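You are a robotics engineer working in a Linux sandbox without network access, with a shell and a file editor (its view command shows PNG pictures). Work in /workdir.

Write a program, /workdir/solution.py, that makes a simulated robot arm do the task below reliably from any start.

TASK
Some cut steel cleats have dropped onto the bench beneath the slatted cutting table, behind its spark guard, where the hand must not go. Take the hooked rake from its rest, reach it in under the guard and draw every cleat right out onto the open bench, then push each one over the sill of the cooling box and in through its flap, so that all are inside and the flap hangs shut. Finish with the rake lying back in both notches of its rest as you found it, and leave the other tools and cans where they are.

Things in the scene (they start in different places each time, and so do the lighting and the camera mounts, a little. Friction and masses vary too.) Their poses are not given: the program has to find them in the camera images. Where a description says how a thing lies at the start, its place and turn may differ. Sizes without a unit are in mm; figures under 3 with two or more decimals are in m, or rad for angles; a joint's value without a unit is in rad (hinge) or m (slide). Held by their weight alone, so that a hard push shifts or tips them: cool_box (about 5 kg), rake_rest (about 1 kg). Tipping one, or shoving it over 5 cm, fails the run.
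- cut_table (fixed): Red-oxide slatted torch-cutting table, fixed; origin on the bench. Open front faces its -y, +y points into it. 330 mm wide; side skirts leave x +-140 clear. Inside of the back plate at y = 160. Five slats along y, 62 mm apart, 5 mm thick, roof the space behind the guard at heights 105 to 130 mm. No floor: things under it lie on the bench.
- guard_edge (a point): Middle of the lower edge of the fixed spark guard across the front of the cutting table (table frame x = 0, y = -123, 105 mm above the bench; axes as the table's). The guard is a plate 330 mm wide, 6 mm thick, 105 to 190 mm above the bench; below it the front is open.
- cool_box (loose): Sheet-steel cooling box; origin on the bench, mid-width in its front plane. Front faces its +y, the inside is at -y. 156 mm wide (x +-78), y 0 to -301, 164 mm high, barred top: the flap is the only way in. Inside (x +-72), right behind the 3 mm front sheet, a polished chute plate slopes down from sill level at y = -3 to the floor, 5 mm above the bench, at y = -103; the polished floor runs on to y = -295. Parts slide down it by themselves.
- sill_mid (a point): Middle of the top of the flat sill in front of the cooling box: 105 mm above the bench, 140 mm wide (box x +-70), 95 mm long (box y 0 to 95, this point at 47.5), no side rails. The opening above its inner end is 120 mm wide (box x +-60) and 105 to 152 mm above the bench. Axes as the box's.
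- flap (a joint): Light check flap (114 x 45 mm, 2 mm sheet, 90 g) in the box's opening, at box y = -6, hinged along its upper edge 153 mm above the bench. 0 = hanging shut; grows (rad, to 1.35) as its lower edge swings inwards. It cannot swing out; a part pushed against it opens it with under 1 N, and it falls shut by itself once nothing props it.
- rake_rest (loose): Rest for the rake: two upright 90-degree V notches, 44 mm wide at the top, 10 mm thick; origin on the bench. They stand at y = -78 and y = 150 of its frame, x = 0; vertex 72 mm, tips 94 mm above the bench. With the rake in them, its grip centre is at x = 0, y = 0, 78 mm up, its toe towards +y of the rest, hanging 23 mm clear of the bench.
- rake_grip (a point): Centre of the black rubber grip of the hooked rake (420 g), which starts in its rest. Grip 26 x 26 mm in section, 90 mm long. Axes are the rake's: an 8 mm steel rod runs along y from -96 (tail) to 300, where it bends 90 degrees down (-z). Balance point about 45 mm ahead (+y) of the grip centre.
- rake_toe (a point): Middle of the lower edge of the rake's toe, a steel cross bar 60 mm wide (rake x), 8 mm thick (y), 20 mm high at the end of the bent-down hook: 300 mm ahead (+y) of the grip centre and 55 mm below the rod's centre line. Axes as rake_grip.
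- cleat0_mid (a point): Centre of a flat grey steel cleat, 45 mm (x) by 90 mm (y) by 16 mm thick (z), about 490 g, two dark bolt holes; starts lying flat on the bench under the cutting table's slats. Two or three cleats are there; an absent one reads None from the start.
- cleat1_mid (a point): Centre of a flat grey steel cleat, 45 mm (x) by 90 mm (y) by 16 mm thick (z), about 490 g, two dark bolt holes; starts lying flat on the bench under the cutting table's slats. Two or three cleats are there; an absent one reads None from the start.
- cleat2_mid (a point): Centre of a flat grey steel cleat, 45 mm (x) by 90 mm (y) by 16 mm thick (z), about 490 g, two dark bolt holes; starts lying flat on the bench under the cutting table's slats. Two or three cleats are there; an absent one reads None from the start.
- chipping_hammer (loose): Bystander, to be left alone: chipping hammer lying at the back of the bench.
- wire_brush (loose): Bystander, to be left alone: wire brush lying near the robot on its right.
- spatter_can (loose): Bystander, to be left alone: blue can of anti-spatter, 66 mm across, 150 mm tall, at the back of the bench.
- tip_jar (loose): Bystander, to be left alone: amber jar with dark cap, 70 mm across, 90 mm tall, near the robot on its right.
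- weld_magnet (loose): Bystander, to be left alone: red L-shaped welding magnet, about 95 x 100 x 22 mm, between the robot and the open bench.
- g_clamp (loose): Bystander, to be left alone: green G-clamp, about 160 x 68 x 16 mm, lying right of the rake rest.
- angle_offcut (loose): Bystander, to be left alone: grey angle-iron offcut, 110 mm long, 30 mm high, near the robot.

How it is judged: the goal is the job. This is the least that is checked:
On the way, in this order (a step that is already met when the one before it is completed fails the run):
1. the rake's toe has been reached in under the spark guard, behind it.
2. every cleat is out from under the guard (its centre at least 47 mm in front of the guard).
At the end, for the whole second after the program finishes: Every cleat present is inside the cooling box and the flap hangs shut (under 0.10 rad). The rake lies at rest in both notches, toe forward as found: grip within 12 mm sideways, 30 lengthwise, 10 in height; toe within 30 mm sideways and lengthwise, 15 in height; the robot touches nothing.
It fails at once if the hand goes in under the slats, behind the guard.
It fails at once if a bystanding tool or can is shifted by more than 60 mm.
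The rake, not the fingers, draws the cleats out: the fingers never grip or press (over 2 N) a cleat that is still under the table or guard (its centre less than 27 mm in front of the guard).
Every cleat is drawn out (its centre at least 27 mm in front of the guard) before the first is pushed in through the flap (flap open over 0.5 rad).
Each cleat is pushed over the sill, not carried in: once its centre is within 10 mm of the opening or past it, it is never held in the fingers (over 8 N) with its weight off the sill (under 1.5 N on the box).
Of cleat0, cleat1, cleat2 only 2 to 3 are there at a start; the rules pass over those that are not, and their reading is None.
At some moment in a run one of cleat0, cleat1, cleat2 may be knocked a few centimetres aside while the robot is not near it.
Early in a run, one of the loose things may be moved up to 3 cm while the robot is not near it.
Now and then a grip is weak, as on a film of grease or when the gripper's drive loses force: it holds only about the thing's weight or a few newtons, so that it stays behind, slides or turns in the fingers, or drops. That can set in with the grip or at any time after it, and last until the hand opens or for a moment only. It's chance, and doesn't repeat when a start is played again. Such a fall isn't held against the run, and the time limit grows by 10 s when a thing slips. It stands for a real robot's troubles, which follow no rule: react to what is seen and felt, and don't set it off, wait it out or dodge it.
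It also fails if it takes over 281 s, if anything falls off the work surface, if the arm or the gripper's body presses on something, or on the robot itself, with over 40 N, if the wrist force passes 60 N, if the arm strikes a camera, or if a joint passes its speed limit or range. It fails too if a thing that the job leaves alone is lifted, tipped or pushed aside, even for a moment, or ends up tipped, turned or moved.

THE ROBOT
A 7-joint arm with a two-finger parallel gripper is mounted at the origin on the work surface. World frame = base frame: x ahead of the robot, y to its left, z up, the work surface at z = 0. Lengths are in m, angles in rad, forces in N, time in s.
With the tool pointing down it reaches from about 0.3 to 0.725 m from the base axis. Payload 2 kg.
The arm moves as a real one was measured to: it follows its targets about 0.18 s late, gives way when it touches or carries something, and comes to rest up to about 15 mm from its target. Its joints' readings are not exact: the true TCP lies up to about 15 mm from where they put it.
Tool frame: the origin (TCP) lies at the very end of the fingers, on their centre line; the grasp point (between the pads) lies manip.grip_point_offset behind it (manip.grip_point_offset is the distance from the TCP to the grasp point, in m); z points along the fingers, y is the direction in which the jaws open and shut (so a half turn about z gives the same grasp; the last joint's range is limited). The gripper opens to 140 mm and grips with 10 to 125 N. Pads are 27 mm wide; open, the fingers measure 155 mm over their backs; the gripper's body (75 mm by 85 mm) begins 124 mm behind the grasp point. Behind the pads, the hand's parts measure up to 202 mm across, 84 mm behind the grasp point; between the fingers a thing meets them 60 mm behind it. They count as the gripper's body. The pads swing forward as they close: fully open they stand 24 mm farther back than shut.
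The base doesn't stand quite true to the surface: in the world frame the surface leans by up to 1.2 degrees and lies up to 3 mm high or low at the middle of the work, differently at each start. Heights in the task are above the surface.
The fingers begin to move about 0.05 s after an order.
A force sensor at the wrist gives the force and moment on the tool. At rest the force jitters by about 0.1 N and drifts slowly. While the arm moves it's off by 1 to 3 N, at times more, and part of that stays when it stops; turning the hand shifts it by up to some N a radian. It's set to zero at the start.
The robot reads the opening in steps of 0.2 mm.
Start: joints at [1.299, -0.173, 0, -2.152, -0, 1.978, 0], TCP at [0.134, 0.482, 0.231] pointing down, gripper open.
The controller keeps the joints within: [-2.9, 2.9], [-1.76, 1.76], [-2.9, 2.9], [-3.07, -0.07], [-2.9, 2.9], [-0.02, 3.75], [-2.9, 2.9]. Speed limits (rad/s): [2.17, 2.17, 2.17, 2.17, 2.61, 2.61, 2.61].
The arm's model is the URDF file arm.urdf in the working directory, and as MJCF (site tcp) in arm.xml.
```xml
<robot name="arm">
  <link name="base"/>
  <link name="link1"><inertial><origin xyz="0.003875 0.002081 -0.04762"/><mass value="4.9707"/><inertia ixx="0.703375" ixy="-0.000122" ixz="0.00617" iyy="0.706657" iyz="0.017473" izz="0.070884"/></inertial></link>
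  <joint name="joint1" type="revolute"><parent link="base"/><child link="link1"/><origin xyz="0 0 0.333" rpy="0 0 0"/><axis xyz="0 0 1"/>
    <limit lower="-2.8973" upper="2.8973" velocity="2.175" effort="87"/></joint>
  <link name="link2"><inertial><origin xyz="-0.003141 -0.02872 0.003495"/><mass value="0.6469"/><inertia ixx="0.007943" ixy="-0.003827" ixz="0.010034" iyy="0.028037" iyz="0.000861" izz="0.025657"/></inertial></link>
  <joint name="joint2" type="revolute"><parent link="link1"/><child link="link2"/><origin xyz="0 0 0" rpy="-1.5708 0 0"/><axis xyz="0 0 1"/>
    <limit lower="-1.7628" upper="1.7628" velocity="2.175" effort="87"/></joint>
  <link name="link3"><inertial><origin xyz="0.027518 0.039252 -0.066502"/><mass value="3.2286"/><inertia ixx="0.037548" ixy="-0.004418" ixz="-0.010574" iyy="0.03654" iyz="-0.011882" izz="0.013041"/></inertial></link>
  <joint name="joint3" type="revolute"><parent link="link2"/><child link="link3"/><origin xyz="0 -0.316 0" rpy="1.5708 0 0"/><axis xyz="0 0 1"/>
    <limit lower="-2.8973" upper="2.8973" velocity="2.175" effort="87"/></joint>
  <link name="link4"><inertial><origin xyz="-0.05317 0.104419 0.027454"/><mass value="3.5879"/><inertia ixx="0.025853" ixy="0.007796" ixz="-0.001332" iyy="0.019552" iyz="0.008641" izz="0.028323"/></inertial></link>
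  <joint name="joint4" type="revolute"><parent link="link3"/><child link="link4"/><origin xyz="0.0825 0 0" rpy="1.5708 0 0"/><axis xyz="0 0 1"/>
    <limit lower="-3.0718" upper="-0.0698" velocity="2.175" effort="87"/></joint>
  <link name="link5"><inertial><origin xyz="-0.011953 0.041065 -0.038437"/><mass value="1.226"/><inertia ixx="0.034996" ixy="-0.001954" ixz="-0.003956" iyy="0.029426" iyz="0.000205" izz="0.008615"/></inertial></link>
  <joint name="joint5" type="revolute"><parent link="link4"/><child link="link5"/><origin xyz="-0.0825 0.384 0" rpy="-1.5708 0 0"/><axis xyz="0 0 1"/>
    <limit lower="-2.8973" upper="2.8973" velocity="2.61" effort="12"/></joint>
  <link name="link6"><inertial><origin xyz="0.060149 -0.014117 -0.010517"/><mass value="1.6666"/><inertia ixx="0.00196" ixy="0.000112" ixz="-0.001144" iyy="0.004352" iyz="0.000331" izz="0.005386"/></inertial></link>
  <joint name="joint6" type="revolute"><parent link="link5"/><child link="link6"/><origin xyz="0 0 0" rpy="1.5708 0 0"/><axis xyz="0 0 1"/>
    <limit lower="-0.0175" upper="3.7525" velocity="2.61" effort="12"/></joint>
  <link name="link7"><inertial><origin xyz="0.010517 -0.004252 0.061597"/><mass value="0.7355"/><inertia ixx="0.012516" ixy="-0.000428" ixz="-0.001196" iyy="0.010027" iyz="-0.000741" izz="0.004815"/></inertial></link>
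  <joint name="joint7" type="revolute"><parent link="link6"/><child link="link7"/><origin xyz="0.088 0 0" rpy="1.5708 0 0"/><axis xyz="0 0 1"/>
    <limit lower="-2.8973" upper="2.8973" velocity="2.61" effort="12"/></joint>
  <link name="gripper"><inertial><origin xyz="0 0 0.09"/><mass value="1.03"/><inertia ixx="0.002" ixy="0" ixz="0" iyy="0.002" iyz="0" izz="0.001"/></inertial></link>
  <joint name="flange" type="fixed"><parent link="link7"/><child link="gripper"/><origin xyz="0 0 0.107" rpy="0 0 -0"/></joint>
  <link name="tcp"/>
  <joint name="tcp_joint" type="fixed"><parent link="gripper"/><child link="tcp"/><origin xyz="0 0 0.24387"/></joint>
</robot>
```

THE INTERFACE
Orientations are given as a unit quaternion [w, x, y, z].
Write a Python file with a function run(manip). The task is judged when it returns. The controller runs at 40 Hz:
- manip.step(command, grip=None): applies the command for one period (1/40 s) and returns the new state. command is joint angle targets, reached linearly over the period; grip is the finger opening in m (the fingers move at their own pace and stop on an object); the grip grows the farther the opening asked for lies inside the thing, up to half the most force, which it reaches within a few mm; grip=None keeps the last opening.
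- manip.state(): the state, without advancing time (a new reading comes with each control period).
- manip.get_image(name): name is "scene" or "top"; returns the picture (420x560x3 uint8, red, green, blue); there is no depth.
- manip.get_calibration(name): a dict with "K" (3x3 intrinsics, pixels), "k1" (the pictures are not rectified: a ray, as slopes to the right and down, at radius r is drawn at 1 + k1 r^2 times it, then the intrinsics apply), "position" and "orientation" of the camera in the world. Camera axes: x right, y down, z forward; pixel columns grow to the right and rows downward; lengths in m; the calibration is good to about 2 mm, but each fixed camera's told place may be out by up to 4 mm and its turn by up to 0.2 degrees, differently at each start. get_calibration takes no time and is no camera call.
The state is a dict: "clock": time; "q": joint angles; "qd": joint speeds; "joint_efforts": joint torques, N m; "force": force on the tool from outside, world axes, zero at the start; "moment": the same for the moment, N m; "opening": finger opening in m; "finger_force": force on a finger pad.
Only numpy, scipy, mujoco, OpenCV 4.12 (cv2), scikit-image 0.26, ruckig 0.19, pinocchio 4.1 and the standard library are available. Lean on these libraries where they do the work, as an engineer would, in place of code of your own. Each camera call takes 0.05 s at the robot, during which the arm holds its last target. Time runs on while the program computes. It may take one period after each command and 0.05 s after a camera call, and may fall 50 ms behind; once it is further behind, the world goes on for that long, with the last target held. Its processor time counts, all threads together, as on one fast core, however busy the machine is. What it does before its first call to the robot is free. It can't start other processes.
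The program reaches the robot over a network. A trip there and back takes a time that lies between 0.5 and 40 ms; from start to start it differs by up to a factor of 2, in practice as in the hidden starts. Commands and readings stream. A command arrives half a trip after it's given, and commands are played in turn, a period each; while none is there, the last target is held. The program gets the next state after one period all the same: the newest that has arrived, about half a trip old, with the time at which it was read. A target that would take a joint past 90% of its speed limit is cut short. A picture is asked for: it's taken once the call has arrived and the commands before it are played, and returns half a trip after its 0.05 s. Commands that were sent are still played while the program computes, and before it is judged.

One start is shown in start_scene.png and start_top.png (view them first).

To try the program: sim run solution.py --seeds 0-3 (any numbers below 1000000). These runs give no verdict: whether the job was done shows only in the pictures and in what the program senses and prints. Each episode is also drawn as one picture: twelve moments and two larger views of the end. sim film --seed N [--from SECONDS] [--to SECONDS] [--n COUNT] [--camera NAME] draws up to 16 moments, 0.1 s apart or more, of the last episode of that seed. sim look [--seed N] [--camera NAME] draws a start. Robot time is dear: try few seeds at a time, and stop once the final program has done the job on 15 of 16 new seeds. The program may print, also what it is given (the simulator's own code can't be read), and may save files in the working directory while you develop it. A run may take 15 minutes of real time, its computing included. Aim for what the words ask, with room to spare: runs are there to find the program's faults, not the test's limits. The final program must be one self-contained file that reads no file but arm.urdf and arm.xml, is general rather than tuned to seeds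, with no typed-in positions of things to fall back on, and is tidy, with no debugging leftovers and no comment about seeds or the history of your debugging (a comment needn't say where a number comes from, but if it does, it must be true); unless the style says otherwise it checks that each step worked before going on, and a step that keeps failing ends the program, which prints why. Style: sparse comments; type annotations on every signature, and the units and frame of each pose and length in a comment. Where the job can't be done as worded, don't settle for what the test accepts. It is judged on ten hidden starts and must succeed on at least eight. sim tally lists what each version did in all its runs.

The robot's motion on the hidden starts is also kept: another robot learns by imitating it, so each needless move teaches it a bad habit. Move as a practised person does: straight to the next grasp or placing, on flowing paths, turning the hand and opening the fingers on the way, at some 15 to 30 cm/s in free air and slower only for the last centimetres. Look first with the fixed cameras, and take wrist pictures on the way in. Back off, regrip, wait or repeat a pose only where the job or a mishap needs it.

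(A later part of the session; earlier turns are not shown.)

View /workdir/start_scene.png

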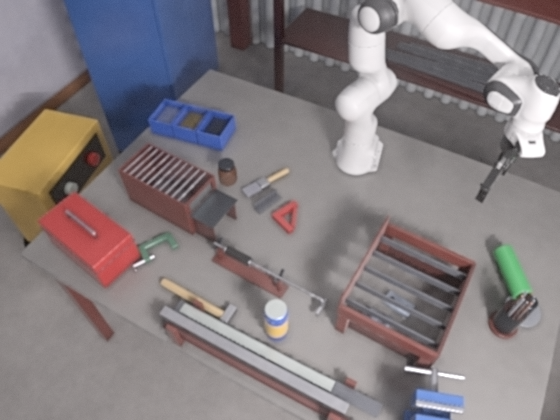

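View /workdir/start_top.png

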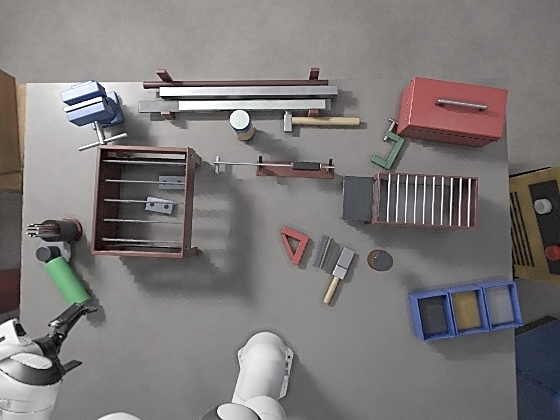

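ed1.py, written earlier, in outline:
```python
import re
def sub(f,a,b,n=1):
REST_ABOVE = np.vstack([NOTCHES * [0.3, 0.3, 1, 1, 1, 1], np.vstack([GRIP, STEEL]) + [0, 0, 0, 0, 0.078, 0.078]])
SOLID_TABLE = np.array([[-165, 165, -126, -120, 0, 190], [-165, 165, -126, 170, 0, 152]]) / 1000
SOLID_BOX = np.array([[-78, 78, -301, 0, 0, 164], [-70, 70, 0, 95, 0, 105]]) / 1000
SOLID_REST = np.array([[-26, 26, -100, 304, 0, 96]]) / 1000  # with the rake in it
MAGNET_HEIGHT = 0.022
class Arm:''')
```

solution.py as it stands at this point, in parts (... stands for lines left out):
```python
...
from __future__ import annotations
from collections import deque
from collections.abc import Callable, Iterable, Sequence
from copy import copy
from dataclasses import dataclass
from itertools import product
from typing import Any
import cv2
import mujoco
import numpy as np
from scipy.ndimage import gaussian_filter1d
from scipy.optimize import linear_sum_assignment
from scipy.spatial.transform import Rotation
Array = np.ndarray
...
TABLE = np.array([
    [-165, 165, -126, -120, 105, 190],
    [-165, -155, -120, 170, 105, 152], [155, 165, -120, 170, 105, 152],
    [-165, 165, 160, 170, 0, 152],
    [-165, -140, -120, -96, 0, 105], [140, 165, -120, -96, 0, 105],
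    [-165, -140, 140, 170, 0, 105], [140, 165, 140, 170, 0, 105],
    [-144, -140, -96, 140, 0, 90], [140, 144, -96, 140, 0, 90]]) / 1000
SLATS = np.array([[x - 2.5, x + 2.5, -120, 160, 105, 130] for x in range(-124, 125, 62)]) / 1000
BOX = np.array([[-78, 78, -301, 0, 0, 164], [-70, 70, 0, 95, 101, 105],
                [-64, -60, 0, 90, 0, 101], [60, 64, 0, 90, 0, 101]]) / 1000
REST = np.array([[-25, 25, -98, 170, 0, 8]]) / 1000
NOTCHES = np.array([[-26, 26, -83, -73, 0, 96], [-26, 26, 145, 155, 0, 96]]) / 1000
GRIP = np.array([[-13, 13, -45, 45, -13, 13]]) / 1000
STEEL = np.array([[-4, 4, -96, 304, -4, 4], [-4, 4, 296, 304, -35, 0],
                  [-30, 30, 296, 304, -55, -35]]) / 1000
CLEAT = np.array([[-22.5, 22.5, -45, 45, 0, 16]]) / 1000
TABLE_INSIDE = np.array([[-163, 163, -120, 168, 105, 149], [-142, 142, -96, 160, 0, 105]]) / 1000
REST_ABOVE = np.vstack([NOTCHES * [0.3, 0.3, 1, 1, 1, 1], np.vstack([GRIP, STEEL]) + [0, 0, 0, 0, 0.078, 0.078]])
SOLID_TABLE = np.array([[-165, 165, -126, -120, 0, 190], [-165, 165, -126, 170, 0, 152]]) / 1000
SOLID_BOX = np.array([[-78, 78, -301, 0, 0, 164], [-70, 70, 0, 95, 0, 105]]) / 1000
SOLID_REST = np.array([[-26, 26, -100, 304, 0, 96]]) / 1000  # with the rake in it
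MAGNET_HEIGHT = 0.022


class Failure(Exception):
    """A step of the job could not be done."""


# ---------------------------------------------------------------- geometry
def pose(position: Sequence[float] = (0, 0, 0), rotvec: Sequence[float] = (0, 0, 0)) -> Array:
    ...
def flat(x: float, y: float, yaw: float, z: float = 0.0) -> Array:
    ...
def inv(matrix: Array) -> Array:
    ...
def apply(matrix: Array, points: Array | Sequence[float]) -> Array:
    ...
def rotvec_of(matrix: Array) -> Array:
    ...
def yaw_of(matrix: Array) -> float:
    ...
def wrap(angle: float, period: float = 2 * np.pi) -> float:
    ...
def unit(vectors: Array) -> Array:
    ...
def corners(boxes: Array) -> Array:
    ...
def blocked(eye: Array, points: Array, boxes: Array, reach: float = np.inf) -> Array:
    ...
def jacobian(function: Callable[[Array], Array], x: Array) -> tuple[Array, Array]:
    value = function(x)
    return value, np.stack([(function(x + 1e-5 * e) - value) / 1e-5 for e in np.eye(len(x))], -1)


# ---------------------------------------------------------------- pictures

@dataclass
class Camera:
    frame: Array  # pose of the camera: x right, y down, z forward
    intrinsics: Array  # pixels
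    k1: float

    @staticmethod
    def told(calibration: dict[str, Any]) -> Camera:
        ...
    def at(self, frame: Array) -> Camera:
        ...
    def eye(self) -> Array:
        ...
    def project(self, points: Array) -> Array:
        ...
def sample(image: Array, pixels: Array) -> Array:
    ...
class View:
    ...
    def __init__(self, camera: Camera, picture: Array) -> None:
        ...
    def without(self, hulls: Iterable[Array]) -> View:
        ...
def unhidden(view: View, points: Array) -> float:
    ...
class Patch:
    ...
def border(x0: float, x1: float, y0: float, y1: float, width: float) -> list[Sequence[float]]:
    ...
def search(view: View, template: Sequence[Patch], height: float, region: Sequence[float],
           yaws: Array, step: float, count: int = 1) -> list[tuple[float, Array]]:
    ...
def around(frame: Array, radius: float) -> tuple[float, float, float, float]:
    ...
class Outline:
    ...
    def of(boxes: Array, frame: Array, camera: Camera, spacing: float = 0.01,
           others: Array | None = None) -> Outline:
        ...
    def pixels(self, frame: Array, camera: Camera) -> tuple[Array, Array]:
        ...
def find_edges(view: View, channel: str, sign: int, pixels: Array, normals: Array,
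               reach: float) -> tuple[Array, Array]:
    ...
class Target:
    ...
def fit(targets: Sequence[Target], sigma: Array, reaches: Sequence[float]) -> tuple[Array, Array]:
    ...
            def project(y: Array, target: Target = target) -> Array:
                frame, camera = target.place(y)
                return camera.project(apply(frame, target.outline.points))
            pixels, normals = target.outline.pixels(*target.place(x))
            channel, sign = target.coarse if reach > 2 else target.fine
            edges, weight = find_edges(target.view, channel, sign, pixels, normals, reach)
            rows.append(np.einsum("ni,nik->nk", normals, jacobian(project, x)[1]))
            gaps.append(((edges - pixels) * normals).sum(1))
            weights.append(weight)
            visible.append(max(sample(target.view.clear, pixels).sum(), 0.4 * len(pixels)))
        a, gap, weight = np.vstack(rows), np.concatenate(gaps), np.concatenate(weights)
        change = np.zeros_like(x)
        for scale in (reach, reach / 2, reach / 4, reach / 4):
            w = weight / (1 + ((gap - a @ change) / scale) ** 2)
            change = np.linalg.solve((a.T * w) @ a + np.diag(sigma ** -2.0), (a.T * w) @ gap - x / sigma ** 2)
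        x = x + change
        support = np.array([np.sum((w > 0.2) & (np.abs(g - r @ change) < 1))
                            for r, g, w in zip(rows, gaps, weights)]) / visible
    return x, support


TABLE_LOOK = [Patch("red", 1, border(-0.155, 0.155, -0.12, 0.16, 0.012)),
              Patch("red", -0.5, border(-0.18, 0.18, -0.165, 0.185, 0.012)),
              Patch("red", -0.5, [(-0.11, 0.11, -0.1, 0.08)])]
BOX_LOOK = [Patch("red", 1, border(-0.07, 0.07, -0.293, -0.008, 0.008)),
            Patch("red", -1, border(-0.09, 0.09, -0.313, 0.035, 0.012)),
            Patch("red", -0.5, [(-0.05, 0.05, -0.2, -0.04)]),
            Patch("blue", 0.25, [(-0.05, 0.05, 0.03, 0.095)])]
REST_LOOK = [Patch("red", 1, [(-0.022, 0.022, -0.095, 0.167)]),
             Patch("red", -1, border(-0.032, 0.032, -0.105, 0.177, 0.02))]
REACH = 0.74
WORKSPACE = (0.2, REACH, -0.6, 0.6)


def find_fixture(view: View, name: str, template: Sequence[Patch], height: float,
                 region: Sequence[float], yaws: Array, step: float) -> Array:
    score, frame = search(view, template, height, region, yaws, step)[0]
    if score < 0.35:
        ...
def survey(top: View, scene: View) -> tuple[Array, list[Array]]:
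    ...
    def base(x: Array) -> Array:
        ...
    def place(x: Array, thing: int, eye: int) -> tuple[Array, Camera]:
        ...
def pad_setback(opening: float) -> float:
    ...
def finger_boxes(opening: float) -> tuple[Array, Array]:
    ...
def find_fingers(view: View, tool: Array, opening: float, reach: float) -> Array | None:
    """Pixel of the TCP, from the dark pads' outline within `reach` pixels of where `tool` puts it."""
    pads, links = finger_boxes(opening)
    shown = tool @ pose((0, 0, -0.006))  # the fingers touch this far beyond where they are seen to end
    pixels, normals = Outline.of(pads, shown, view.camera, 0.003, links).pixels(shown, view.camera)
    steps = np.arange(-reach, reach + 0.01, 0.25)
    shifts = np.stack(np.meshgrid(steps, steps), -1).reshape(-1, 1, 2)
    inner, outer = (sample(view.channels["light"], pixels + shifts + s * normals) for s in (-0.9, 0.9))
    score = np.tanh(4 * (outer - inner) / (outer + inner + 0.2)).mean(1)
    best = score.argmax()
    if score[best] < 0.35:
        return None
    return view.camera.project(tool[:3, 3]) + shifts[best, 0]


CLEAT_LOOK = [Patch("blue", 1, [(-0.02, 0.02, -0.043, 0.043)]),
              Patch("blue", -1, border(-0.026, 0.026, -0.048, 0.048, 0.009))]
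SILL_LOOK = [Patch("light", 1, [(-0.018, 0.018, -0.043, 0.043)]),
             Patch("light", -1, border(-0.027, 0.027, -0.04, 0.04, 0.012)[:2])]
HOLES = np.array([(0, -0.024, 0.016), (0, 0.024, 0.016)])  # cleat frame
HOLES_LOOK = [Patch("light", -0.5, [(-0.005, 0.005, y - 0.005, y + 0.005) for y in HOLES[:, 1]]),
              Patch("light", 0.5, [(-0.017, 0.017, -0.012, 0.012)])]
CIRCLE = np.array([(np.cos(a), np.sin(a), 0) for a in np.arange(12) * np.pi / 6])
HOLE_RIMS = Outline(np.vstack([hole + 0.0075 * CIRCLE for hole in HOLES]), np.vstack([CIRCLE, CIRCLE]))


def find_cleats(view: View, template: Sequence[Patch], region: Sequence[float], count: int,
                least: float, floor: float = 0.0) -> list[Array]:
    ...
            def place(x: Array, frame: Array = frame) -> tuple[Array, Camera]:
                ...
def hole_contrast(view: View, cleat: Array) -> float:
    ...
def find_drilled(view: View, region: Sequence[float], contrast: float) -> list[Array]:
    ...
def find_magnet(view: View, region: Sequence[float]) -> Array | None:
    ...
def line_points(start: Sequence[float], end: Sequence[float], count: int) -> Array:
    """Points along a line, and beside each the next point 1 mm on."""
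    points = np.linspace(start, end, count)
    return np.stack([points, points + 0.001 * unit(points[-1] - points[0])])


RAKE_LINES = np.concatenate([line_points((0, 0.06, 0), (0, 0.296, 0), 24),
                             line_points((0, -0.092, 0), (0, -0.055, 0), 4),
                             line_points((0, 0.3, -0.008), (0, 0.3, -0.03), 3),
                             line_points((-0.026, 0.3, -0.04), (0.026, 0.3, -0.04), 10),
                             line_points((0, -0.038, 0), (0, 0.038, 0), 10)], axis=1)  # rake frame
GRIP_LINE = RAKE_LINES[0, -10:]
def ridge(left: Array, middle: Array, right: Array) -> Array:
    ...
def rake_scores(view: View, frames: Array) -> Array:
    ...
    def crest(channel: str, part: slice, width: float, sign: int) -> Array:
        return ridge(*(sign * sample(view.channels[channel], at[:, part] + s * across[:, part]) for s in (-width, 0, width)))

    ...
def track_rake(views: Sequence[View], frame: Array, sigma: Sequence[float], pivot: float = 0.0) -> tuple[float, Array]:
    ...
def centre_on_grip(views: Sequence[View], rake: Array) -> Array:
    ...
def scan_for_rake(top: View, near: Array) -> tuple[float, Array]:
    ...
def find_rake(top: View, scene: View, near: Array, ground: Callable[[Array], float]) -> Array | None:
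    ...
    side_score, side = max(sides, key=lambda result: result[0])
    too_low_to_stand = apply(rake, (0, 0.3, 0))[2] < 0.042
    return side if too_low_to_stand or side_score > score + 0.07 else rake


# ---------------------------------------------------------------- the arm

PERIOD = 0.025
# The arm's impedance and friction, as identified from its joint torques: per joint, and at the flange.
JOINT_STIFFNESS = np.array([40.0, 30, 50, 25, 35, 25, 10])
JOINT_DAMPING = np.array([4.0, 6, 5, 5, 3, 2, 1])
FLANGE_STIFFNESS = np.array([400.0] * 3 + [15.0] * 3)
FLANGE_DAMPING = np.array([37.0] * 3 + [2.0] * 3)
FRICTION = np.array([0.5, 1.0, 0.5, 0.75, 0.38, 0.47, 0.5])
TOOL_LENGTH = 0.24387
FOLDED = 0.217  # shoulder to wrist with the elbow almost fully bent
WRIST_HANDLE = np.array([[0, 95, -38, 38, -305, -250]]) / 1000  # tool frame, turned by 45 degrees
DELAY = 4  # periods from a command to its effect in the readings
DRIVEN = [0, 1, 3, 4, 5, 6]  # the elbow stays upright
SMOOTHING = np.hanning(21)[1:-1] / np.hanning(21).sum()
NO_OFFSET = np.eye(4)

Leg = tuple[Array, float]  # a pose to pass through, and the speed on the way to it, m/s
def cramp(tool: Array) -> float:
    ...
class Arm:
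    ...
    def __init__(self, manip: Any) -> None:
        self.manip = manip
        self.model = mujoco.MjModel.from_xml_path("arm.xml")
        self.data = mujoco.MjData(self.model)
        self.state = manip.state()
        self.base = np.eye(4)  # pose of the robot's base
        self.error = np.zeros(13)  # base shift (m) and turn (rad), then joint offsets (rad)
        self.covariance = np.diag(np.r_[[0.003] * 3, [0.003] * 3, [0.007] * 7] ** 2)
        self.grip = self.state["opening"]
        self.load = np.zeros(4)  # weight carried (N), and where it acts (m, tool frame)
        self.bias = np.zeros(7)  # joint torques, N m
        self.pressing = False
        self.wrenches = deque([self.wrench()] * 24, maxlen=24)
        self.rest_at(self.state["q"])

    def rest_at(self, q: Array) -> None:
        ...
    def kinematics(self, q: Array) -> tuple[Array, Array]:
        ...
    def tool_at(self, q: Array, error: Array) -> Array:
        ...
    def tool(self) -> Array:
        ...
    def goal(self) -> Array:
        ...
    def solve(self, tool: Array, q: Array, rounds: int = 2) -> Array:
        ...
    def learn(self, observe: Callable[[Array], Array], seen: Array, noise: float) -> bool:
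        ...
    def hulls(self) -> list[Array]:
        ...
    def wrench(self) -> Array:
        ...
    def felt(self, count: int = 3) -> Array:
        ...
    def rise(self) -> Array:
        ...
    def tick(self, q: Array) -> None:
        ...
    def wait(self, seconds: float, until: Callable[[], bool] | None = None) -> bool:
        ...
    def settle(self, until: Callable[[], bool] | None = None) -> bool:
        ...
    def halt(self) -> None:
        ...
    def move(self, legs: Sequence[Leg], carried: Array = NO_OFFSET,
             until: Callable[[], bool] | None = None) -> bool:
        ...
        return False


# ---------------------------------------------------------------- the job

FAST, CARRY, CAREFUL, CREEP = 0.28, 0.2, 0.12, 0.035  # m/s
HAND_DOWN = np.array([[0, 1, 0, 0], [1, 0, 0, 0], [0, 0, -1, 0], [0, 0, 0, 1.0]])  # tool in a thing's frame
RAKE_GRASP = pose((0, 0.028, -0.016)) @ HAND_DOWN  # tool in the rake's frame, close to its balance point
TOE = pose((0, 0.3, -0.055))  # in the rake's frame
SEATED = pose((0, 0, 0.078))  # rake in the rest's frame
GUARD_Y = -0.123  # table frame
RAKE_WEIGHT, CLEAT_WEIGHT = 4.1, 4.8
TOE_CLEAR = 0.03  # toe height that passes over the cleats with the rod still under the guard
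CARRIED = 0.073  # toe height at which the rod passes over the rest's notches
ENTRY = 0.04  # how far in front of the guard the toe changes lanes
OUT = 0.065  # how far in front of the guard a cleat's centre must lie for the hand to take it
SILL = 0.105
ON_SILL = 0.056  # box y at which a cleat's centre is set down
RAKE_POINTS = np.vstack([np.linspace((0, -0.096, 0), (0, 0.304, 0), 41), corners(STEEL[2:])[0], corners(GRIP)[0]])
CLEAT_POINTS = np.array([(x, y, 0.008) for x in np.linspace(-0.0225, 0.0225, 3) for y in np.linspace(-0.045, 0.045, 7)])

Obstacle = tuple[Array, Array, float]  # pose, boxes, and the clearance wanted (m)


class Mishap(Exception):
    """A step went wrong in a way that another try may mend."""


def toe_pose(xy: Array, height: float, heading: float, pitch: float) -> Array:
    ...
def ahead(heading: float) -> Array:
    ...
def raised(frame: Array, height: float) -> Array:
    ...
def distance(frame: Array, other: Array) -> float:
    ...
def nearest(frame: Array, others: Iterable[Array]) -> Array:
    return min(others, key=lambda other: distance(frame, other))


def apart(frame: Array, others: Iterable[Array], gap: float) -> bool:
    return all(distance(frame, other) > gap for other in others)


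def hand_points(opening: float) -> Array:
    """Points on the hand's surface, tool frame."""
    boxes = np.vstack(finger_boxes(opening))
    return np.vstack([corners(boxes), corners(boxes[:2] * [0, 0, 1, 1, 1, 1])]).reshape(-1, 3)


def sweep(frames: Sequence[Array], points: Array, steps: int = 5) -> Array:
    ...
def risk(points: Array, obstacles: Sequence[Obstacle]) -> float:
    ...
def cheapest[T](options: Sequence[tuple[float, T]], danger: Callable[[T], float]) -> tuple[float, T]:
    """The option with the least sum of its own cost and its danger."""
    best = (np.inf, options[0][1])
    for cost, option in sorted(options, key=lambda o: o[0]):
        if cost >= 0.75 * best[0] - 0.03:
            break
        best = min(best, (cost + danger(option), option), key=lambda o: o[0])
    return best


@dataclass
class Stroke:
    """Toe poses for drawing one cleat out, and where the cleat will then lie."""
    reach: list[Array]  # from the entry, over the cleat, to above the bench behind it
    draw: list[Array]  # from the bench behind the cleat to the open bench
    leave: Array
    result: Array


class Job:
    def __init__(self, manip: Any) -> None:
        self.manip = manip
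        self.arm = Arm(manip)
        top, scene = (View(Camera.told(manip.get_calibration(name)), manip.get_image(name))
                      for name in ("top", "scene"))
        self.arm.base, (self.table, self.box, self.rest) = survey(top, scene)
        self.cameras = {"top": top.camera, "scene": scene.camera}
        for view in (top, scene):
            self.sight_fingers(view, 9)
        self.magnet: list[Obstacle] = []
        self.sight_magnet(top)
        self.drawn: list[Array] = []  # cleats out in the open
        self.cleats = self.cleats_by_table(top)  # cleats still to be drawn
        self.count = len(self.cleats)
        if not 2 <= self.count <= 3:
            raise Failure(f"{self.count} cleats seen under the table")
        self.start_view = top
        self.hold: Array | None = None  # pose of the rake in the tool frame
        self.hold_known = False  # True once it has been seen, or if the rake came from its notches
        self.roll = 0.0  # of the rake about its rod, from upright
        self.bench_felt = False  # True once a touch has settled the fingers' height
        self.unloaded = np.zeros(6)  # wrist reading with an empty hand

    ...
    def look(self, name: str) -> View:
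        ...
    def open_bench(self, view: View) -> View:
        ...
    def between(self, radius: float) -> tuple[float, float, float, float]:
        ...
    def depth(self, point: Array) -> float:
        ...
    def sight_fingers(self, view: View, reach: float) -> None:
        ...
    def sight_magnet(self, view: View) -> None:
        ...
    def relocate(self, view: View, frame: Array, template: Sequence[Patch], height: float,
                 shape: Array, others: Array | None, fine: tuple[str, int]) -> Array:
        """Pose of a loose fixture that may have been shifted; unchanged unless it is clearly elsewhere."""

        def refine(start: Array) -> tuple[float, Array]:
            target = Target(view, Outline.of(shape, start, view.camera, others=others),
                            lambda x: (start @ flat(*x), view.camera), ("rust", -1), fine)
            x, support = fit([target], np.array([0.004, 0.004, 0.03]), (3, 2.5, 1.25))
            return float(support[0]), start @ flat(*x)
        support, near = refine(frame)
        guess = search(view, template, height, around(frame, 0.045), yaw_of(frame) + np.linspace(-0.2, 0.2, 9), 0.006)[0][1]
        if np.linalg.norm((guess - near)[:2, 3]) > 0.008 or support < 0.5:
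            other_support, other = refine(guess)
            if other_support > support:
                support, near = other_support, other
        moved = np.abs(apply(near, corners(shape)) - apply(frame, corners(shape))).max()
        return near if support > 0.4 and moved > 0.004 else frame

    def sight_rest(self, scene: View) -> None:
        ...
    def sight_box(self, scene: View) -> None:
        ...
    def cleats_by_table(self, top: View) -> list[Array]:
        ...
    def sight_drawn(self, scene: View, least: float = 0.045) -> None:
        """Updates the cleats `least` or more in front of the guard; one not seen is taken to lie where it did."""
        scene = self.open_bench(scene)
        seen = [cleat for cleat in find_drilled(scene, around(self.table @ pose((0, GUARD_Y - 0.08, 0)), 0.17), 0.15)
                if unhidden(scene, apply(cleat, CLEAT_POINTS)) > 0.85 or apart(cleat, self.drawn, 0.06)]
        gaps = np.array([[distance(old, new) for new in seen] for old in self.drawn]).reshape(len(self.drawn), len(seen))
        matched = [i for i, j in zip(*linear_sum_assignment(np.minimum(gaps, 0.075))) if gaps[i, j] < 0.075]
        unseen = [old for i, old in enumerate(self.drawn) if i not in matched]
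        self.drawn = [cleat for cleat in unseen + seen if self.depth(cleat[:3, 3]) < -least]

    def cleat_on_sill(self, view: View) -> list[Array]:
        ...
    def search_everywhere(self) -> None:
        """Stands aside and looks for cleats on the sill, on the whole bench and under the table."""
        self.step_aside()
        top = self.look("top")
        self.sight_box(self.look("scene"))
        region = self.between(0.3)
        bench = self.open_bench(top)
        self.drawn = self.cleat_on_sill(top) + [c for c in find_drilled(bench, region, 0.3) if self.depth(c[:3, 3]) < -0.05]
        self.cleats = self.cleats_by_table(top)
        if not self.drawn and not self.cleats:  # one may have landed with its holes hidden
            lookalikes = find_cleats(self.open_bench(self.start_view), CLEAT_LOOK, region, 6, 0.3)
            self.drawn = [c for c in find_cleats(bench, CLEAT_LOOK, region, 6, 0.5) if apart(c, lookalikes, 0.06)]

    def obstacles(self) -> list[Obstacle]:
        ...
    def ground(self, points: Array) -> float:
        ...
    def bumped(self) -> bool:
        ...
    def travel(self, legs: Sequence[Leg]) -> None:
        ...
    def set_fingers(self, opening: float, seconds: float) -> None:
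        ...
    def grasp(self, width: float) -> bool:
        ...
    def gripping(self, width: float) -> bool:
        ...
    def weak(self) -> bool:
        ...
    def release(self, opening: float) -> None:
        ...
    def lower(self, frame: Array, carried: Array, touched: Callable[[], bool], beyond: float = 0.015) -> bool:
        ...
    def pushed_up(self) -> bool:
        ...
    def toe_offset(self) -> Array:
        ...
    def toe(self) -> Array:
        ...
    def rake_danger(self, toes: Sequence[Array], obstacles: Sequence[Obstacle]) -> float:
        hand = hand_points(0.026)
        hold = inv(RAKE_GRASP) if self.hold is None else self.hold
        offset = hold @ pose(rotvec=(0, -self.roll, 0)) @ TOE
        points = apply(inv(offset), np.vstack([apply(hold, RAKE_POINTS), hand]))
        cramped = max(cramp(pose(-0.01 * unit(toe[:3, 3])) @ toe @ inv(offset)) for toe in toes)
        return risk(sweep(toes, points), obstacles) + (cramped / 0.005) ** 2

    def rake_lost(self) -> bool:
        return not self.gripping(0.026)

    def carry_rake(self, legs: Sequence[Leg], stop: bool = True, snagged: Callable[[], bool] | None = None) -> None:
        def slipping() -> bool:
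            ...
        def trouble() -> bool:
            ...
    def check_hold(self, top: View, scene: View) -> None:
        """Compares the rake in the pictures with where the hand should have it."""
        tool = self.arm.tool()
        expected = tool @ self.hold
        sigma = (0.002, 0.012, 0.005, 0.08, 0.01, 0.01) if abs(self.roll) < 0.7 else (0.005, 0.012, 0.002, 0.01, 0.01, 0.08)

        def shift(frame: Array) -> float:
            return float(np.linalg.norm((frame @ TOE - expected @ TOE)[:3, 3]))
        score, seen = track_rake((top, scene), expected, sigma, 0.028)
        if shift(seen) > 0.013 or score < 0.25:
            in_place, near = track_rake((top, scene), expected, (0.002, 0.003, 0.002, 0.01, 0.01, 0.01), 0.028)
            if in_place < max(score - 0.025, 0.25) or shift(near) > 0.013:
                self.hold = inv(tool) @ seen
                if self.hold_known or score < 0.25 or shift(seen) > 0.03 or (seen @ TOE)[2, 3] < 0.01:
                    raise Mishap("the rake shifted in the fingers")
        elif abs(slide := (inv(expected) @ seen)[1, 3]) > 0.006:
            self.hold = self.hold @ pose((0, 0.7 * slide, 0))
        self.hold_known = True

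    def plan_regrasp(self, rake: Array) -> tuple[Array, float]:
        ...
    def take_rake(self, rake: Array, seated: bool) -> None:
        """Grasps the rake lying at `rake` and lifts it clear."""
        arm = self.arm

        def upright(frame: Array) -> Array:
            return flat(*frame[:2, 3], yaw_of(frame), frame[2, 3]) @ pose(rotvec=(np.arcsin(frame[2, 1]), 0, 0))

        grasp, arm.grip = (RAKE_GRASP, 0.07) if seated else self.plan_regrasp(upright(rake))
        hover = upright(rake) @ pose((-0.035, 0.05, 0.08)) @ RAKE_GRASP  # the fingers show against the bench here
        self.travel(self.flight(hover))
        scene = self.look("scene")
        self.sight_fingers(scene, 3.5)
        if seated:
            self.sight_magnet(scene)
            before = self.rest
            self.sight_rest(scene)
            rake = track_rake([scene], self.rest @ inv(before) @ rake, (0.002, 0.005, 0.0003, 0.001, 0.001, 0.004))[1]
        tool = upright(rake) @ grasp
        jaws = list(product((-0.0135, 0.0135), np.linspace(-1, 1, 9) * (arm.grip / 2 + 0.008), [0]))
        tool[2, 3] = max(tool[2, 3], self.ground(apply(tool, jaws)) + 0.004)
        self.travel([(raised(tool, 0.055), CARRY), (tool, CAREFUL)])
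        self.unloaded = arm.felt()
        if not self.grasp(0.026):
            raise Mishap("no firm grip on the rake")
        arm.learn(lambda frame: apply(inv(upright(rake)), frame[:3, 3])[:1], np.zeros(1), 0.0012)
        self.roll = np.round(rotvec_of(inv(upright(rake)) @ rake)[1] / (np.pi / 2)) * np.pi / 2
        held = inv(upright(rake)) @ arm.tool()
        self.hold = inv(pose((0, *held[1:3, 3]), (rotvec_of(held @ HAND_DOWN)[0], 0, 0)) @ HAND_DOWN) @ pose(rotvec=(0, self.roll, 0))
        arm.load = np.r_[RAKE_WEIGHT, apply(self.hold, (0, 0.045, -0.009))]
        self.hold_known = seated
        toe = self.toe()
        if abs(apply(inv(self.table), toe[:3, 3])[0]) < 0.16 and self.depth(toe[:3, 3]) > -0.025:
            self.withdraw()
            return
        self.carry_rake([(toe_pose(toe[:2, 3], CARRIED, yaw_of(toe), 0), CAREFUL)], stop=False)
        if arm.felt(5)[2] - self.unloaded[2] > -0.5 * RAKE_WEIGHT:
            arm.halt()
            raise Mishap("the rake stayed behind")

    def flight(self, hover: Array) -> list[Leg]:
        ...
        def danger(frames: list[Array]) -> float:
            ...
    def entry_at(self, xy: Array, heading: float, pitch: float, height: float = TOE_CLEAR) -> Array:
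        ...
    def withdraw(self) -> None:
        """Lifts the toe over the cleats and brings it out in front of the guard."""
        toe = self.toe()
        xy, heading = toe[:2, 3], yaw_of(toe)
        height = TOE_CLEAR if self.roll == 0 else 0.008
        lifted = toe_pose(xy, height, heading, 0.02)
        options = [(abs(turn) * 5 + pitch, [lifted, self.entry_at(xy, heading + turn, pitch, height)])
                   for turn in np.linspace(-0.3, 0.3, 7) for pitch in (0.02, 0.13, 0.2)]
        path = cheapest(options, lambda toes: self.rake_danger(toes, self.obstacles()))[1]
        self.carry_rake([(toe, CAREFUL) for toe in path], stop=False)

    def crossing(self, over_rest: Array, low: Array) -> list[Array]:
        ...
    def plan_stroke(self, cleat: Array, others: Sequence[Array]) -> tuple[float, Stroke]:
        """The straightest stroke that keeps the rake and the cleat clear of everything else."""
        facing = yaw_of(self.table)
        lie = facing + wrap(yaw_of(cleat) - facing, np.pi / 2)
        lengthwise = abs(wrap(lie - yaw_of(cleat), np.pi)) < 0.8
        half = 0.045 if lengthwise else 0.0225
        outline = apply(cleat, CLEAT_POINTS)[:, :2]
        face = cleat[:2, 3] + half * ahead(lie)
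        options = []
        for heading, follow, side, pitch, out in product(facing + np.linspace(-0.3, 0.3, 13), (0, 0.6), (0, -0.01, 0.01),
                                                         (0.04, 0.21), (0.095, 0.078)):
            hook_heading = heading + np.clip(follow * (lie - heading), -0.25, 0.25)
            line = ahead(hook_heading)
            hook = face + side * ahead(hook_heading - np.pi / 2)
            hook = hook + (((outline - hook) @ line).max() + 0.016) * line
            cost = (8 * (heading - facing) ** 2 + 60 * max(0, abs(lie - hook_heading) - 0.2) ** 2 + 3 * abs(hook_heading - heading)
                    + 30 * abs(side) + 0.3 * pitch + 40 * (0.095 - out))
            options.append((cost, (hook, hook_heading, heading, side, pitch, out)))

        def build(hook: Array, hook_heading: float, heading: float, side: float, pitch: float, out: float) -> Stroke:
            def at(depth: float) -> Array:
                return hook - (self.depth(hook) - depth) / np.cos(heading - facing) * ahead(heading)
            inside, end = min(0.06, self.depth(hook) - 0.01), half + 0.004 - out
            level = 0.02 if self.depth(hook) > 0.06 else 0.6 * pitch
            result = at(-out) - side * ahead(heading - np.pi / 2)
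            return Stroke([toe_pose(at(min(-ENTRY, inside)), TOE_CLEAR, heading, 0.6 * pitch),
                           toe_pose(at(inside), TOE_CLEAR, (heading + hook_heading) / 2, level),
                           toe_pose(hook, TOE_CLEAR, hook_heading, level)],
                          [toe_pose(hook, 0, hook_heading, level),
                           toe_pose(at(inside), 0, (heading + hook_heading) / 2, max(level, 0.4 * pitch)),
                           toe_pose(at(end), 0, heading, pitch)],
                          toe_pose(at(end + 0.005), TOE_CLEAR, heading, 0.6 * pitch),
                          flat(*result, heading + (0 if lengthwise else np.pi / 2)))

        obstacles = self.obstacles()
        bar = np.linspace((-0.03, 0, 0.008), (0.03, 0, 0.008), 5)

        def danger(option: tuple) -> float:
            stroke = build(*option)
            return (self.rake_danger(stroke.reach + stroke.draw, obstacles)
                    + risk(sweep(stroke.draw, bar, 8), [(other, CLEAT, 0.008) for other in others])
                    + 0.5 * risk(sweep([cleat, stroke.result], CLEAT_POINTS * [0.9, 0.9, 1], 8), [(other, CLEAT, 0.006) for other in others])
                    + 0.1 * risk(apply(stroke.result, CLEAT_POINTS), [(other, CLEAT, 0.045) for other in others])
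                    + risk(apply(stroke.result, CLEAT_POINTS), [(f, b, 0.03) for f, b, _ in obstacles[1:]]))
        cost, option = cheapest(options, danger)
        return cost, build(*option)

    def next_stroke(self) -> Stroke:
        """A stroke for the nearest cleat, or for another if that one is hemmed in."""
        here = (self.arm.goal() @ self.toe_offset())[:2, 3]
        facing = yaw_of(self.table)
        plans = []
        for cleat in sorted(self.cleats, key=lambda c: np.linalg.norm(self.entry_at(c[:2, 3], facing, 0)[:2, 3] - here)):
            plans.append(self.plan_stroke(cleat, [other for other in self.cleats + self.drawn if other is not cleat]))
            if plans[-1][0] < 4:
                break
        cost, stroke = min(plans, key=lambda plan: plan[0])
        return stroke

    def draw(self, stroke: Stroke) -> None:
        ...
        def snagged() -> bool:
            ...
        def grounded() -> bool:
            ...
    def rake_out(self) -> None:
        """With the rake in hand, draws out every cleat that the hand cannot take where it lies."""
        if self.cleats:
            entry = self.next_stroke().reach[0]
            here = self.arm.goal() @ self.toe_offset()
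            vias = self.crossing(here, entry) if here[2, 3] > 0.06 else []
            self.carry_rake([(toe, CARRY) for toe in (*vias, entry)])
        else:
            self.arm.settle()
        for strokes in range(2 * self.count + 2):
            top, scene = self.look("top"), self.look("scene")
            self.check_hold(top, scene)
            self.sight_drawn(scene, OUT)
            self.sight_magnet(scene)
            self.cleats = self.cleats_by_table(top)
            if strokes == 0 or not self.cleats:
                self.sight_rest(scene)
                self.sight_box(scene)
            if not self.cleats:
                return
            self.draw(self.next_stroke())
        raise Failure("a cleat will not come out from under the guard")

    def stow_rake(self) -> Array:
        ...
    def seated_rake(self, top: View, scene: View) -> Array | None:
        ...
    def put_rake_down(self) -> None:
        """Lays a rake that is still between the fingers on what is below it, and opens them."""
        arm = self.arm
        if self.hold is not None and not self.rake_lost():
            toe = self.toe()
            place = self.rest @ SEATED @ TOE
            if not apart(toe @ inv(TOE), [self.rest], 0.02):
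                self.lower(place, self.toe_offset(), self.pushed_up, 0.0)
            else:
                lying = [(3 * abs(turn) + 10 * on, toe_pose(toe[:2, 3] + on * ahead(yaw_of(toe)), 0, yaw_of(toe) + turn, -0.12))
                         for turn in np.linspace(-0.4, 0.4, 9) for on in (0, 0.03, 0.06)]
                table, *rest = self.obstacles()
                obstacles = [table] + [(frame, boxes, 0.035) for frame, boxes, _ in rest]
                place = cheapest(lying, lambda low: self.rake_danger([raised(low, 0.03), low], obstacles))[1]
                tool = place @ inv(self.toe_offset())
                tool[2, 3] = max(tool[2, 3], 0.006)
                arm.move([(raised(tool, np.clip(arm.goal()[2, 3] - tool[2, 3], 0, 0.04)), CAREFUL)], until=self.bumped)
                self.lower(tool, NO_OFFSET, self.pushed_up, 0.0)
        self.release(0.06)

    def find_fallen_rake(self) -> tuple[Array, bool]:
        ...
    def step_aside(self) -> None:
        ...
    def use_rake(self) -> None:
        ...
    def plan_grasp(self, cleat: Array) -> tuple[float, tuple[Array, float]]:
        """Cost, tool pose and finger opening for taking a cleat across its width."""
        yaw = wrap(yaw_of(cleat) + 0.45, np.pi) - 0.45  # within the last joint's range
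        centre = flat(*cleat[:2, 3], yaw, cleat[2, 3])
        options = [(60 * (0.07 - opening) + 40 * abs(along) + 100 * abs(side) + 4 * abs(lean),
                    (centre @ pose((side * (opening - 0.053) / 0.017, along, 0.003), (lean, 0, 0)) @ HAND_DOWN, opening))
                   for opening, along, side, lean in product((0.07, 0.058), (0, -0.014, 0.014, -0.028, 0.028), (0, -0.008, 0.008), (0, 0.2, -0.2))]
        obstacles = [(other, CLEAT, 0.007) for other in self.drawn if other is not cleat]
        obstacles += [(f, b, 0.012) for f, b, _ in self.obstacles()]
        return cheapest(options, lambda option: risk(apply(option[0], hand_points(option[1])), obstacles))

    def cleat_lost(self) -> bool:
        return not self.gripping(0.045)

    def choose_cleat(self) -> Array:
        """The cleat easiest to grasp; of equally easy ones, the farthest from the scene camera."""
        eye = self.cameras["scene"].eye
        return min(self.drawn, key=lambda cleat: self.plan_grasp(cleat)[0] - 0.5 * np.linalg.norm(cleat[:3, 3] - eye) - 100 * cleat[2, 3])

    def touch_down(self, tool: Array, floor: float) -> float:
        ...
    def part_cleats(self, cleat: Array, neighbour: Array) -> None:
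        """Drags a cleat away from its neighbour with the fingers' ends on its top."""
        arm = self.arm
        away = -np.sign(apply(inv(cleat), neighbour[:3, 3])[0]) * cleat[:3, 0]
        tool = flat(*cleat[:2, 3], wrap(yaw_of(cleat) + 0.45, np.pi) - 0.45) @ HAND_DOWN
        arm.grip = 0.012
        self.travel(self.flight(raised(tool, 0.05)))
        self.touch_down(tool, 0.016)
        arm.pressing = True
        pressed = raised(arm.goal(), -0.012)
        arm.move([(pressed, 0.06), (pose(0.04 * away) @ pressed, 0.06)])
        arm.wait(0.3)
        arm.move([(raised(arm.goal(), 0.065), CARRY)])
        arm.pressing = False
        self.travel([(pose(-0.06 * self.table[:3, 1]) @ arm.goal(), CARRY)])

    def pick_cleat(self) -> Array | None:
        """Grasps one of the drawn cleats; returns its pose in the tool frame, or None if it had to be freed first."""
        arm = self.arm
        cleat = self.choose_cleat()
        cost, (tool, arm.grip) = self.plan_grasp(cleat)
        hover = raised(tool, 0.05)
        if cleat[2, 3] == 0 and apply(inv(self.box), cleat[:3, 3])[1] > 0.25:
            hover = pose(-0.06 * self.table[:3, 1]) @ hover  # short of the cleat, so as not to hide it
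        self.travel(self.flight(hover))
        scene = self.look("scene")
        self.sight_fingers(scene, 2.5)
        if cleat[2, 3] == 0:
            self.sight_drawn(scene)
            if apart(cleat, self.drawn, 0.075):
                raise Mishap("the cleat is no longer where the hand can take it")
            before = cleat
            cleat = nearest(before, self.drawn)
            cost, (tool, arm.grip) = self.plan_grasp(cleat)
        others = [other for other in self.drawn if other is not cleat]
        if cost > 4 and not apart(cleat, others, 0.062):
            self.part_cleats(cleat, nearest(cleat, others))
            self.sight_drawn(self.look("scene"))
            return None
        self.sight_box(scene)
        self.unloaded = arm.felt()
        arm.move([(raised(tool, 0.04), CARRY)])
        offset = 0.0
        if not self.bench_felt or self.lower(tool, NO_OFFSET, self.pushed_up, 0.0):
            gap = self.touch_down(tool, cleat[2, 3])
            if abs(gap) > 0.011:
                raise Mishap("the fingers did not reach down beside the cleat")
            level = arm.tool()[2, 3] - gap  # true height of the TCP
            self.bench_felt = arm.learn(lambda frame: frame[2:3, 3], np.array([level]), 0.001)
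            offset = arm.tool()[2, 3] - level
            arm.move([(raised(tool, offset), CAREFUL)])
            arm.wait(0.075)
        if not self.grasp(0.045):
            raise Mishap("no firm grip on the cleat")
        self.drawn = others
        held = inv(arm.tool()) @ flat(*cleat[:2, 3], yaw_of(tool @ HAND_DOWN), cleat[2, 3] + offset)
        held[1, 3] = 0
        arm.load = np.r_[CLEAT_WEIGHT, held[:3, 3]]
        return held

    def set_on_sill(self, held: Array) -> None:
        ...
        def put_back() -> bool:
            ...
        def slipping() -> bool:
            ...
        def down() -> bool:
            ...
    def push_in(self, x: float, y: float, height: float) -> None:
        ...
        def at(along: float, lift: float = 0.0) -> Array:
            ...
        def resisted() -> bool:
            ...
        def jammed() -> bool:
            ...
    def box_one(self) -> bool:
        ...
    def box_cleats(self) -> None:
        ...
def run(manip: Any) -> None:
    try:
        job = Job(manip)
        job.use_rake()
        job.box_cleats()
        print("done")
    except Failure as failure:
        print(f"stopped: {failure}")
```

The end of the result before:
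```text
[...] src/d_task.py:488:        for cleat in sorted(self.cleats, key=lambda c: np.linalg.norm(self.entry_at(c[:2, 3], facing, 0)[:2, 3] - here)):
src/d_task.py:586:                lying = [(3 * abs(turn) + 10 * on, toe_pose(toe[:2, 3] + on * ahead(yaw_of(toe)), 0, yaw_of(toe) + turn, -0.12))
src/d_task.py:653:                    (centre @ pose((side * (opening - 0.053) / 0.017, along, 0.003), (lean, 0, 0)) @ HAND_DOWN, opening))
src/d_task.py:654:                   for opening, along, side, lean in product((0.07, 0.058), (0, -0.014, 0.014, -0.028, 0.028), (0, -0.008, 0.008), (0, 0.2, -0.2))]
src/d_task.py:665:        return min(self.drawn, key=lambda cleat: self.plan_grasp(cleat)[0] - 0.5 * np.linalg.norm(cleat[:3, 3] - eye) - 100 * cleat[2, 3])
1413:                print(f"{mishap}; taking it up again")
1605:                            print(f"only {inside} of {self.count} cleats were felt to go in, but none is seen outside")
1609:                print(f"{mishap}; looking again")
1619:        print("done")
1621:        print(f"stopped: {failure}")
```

```bash
cd /workdir && cat > ed13.py <<'E'
from ed1 import *
sub(B,'''        return ridge(*(sign * sample(view.channels[channel], at[:, part] + s * across[:, part]) for s in (-width, 0, width)))''','''        return ridge(*(sign * sample(view.channels[channel], at[:, part] + s * across[:, part])
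                       for s in (-width, 0, width)))''')
sub(D,'''        guess = search(view, template, height, around(frame, 0.045), yaw_of(frame) + np.linspace(-0.2, 0.2, 9), 0.006)[0][1]
        if np.linalg.norm((guess - near)[:2, 3]) > 0.008''','''        yaws = yaw_of(frame) + np.linspace(-0.2, 0.2, 9)
        guess = search(view, template, height, around(frame, 0.045), yaws, 0.006)[0][1]
        if distance(guess, near) > 0.008''')
sub(D,'''        gaps = np.array([[distance(old, new) for new in seen] for old in self.drawn]).reshape(len(self.drawn), len(seen))''','''        gaps = np.reshape([distance(*pair) for pair in product(self.drawn, seen)], (len(self.drawn), len(seen)))''')
sub(D,'''        self.drawn = self.cleat_on_sill(top) + [c for c in find_drilled(bench, region, 0.3) if self.depth(c[:3, 3]) < -0.05]''','''        self.drawn = [cleat for cleat in find_drilled(bench, region, 0.3) if self.depth(cleat[:3, 3]) < -0.05]
        self.drawn += self.cleat_on_sill(top)''')
sub(D,'''        sigma = (0.002, 0.012, 0.005, 0.08, 0.01, 0.01) if abs(self.roll) < 0.7 else (0.005, 0.012, 0.002, 0.01, 0.01, 0.08)''','''        sigma = (0.005, 0.012, 0.002, 0.01, 0.01, 0.08) if self.roll else (0.002, 0.012, 0.005, 0.08, 0.01, 0.01)''')
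sub(D,'''        self.hold = inv(pose((0, *held[1:3, 3]), (rotvec_of(held @ HAND_DOWN)[0], 0, 0)) @ HAND_DOWN) @ pose(rotvec=(0, self.roll, 0))''','''        centred = pose((0, *held[1:3, 3]), (rotvec_of(held @ HAND_DOWN)[0], 0, 0)) @ HAND_DOWN  # by the jaws
        self.hold = inv(centred) @ pose(rotvec=(0, self.roll, 0))''')
sub(D,'''        for heading, follow, side, pitch, out in product(facing + np.linspace(-0.3, 0.3, 13), (0, 0.6), (0, -0.01, 0.01),
                                                         (0.04, 0.21), (0.095, 0.078)):''','''        for heading, follow, side, pitch, out in product(facing + np.linspace(-0.3, 0.3, 13), (0, 0.6),
                                                         (0, -0.01, 0.01), (0.04, 0.21), (0.095, 0.078)):''')
sub(D,''' ** 2 + 3 * abs(hook_heading - heading)
                    + 30''',''' ** 2
                    + 3 * abs(hook_heading - heading) + 30''')
s=open(D).read();i=s.index("        def danger(option: tuple)");j=s.index("        cost, option = cheapest(options, danger)")
s=s[:i]+'''        def neighbours(clearance: float) -> list[Obstacle]:
            return [(other, CLEAT, clearance) for other in others]

        def danger(option: tuple[Array, float, float, float, float, float]) -> float:
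            stroke = build(*option)
            dragged = sweep([cleat, stroke.result], CLEAT_POINTS * [0.9, 0.9, 1], 8)
            lying = apply(stroke.result, CLEAT_POINTS)
            return (self.rake_danger(stroke.reach + stroke.draw, obstacles)
                    + risk(sweep(stroke.draw, bar, 8), neighbours(0.008)) + 0.5 * risk(dragged, neighbours(0.006))
                    + 0.1 * risk(lying, neighbours(0.045)) + risk(lying, [(f, b, 0.03) for f, b, _ in obstacles[1:]]))
'''+s[j:];open(D,"w").write(s)
sub(D,'''        here = (self.arm.goal() @ self.toe_offset())[:2, 3]
''','''        here = self.arm.goal() @ self.toe_offset()
''')
sub(D,"key=lambda c: np.linalg.norm(self.entry_at(c[:2, 3], facing, 0)[:2, 3] - here))","key=lambda c: distance(self.entry_at(c[:2, 3], facing, 0), here))")
sub(D,'''                lying = [(3 * abs(turn) + 10 * on, toe_pose(toe[:2, 3] + on * ahead(yaw_of(toe)), 0, yaw_of(toe) + turn, -0.12))''','''                xy, heading = toe[:2, 3], yaw_of(toe)
                lying = [(3 * abs(turn) + 10 * on, toe_pose(xy + on * ahead(heading), 0, heading + turn, -0.12))''')
s=open(D).read();i=s.index("        yaw = wrap(yaw_of(cleat) + 0.45, np.pi) - 0.45  # within");j=s.index("        obstacles = [(other, CLEAT, 0.007)")
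s=s[:i]+'''        centre = square_to(cleat)
        options = []
        for opening, along, side, lean in product((0.07, 0.058), (0, -0.014, 0.014, -0.028, 0.028), (0, -1, 1),
                                                  (0, 0.2, -0.2)):
            tool = centre @ pose((0.47 * side * (opening - 0.053), along, 0.003), (lean, 0, 0)) @ HAND_DOWN
            options.append((60 * (0.07 - opening) + 40 * abs(along) + 0.8 * abs(side) + 4 * abs(lean), (tool, opening)))
'''+s[j:];open(D,"w").write(s)
sub(D,"flat(*cleat[:2, 3], wrap(yaw_of(cleat) + 0.45, np.pi) - 0.45) @ HAND_DOWN","square_to(cleat) @ HAND_DOWN")
sub(D,'''def hand_points(''','''def square_to(cleat: Array) -> Array:
    """The cleat's pose, turned end for end where the last joint's range needs it."""
    return flat(*cleat[:2, 3], wrap(yaw_of(cleat) + 0.45, np.pi) - 0.45, cleat[2, 3])


def hand_points(''')
sub(D,'''        """The cleat easiest to grasp; of equally easy ones, the farthest from the scene camera."""
        eye = self.cameras["scene"].eye
        return min(self.drawn, key=lambda cleat: self.plan_grasp(cleat)[0] - 0.5 * np.linalg.norm(cleat[:3, 3] - eye) - 100 * cleat[2, 3])''','''        """One on the sill, else the easiest to grasp; of equally easy ones, the farthest from the scene camera."""
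        camera = self.cameras["scene"].frame
        return min(self.drawn, key=lambda c: self.plan_grasp(c)[0] - 0.4 * distance(c, camera) - 100 * c[2, 3])''')
sub(D,'''            before = cleat
            cleat = nearest(before, self.drawn)
''','''            before = cleat  # .dbg
            cleat = nearest(cleat, self.drawn)
''')
# units and frames
s=open(D).read();i=s.index("TOE = pose");j=s.index("Obstacle = tuple")
s=s[:i]+'''TOE = pose((0, 0.3, -0.055))  # m, rake frame
SEATED = pose((0, 0, 0.078))  # the rake in the rest's frame, m
GUARD_Y = -0.123  # m, table frame
RAKE_WEIGHT, CLEAT_WEIGHT = 4.1, 4.8  # N
GRIP_WIDTH, CLEAT_WIDTH = 0.026, 0.045  # m
TOE_CLEAR = 0.03  # toe height that passes over the cleats with the rod still under the guard, m
CARRIED = 0.073  # toe height at which the rod passes over the rest's notches, m
ENTRY = 0.04  # how far in front of the guard the toe changes lanes, m
OUT = 0.065  # how far in front of the guard a cleat's centre must lie for the hand to take it, m
SILL = 0.105  # height, m
ON_SILL = 0.056  # y at which a cleat's centre is set down, m, box frame
# Points on the rake and on a cleat, m, each in its own frame.
RAKE_POINTS = np.vstack([np.linspace((0, -0.096, 0), (0, 0.304, 0), 41), corners(STEEL[2:])[0], corners(GRIP)[0]])
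CLEAT_POINTS = np.array(list(product(np.linspace(-0.0225, 0.0225, 3), np.linspace(-0.045, 0.045, 7), [0.008])))

'''+s[j:]
s=s.replace("hand_points(0.026)","hand_points(GRIP_WIDTH)").replace("gripping(0.026)","gripping(GRIP_WIDTH)").replace("grasp(0.026)","grasp(GRIP_WIDTH)").replace("gripping(0.045)","gripping(CLEAT_WIDTH)").replace("grasp(0.045)","grasp(CLEAT_WIDTH)")
s=s.replace("# tool in the rake's frame, close to its balance point","# tool in the rake's frame, m; near its balance point")
s=s.replace('print("done")','print("finished")')
s=s.replace('''    """Toe poses for drawing one cleat out, and where the cleat will then lie."""''','''    """Toe poses for drawing one cleat out, and where the cleat will then lie; m, bench frame."""''')
s=s.replace('''class Job:
''','''class Job:
    """The steps of the job, and what is known of the scene; poses in m, bench frame."""

''')
s=s.replace("# pose of the rake in the tool frame","# pose of the rake, m, tool frame").replace("# of the rake about its rod, from upright","# of the rake about its rod, from upright, rad").replace("# wrist reading with an empty hand","# wrist reading with an empty hand, N and N m, world axes")
open(D,"w").write(s)
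sub(A,"MAGNET_HEIGHT = 0.022\n","MAGNET_HEIGHT = 0.022  # m\n")
sub(A,"TABLE_INSIDE =","# Fillings that hide inner edges from an outline, then closed shapes for keeping clear.\nTABLE_INSIDE =")
sub(A,"np.eye(len(x))], -1)\n\n\n","np.eye(len(x))], -1)\n\n\n") 
sub(B,"REACH = 0.74\nWORKSPACE = (0.2, REACH, -0.6, 0.6)","REACH = 0.74  # m\nWORKSPACE = (0.2, REACH, -0.6, 0.6)  # x0, x1, y0, y1 of where things are looked for, m, world frame")
sub(B,"(0, 0.024, 0.016)])  # cleat frame","(0, 0.024, 0.016)])  # m, cleat frame")
sub(B,"axis=1)  # rake frame","axis=1)  # m, rake frame")
sub(B,"# pose of the camera: x right","# pose of the camera, m: x right")
sub(C,"PERIOD = 0.025\n","PERIOD = 0.025  # s\n")
sub(C,"TOOL_LENGTH = 0.24387\n","TOOL_LENGTH = 0.24387  # flange to TCP, m\n")
sub(C,"almost fully bent\n","almost fully bent, m\n")
sub(C,"# tool frame, turned by 45 degrees","# m, tool frame turned by 45 degrees")
sub(C,"JOINT_STIFFNESS = np.array([40.0, 30, 50, 25, 35, 25, 10])\nJOINT_DAMPING = np.array([4.0, 6, 5, 5, 3, 2, 1])\nFLANGE_STIFFNESS = np.array([400.0] * 3 + [15.0] * 3)\nFLANGE_DAMPING = np.array([37.0] * 3 + [2.0] * 3)\nFRICTION = np.array([0.5, 1.0, 0.5, 0.75, 0.38, 0.47, 0.5])\n",
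"JOINT_STIFFNESS = np.array([40.0, 30, 50, 25, 35, 25, 10])  # N m/rad\nJOINT_DAMPING = np.array([4.0, 6, 5, 5, 3, 2, 1])  # N m s/rad\nFLANGE_STIFFNESS = np.array([400.0] * 3 + [15.0] * 3)  # N/m, N m/rad\nFLANGE_DAMPING = np.array([37.0] * 3 + [2.0] * 3)  # N s/m, N m s/rad\nFRICTION = np.array([0.5, 1.0, 0.5, 0.75, 0.38, 0.47, 0.5])  # N m\n")
sub(C,"# pose of the robot's base","# pose of the robot's base, m, bench frame")
E
python ed13.py
cat > build.sh <<'E'
cat src/[a-z]_*.py > soldbg.py
grep -v -e 'print("  ' -e '\.dbg' soldbg.py | python -c "
import sys,re;sys.stdout.write(re.sub(r'\n{4,}','\n\n\n',sys.stdin.read()))" > solution.py
E
sh build.sh; python -m pyflakes solution.py; awk 'length>120{print NR": "$0}' solution.py; sed -n '/^# -* the job/,$p' solution.py | head -c 29000
```

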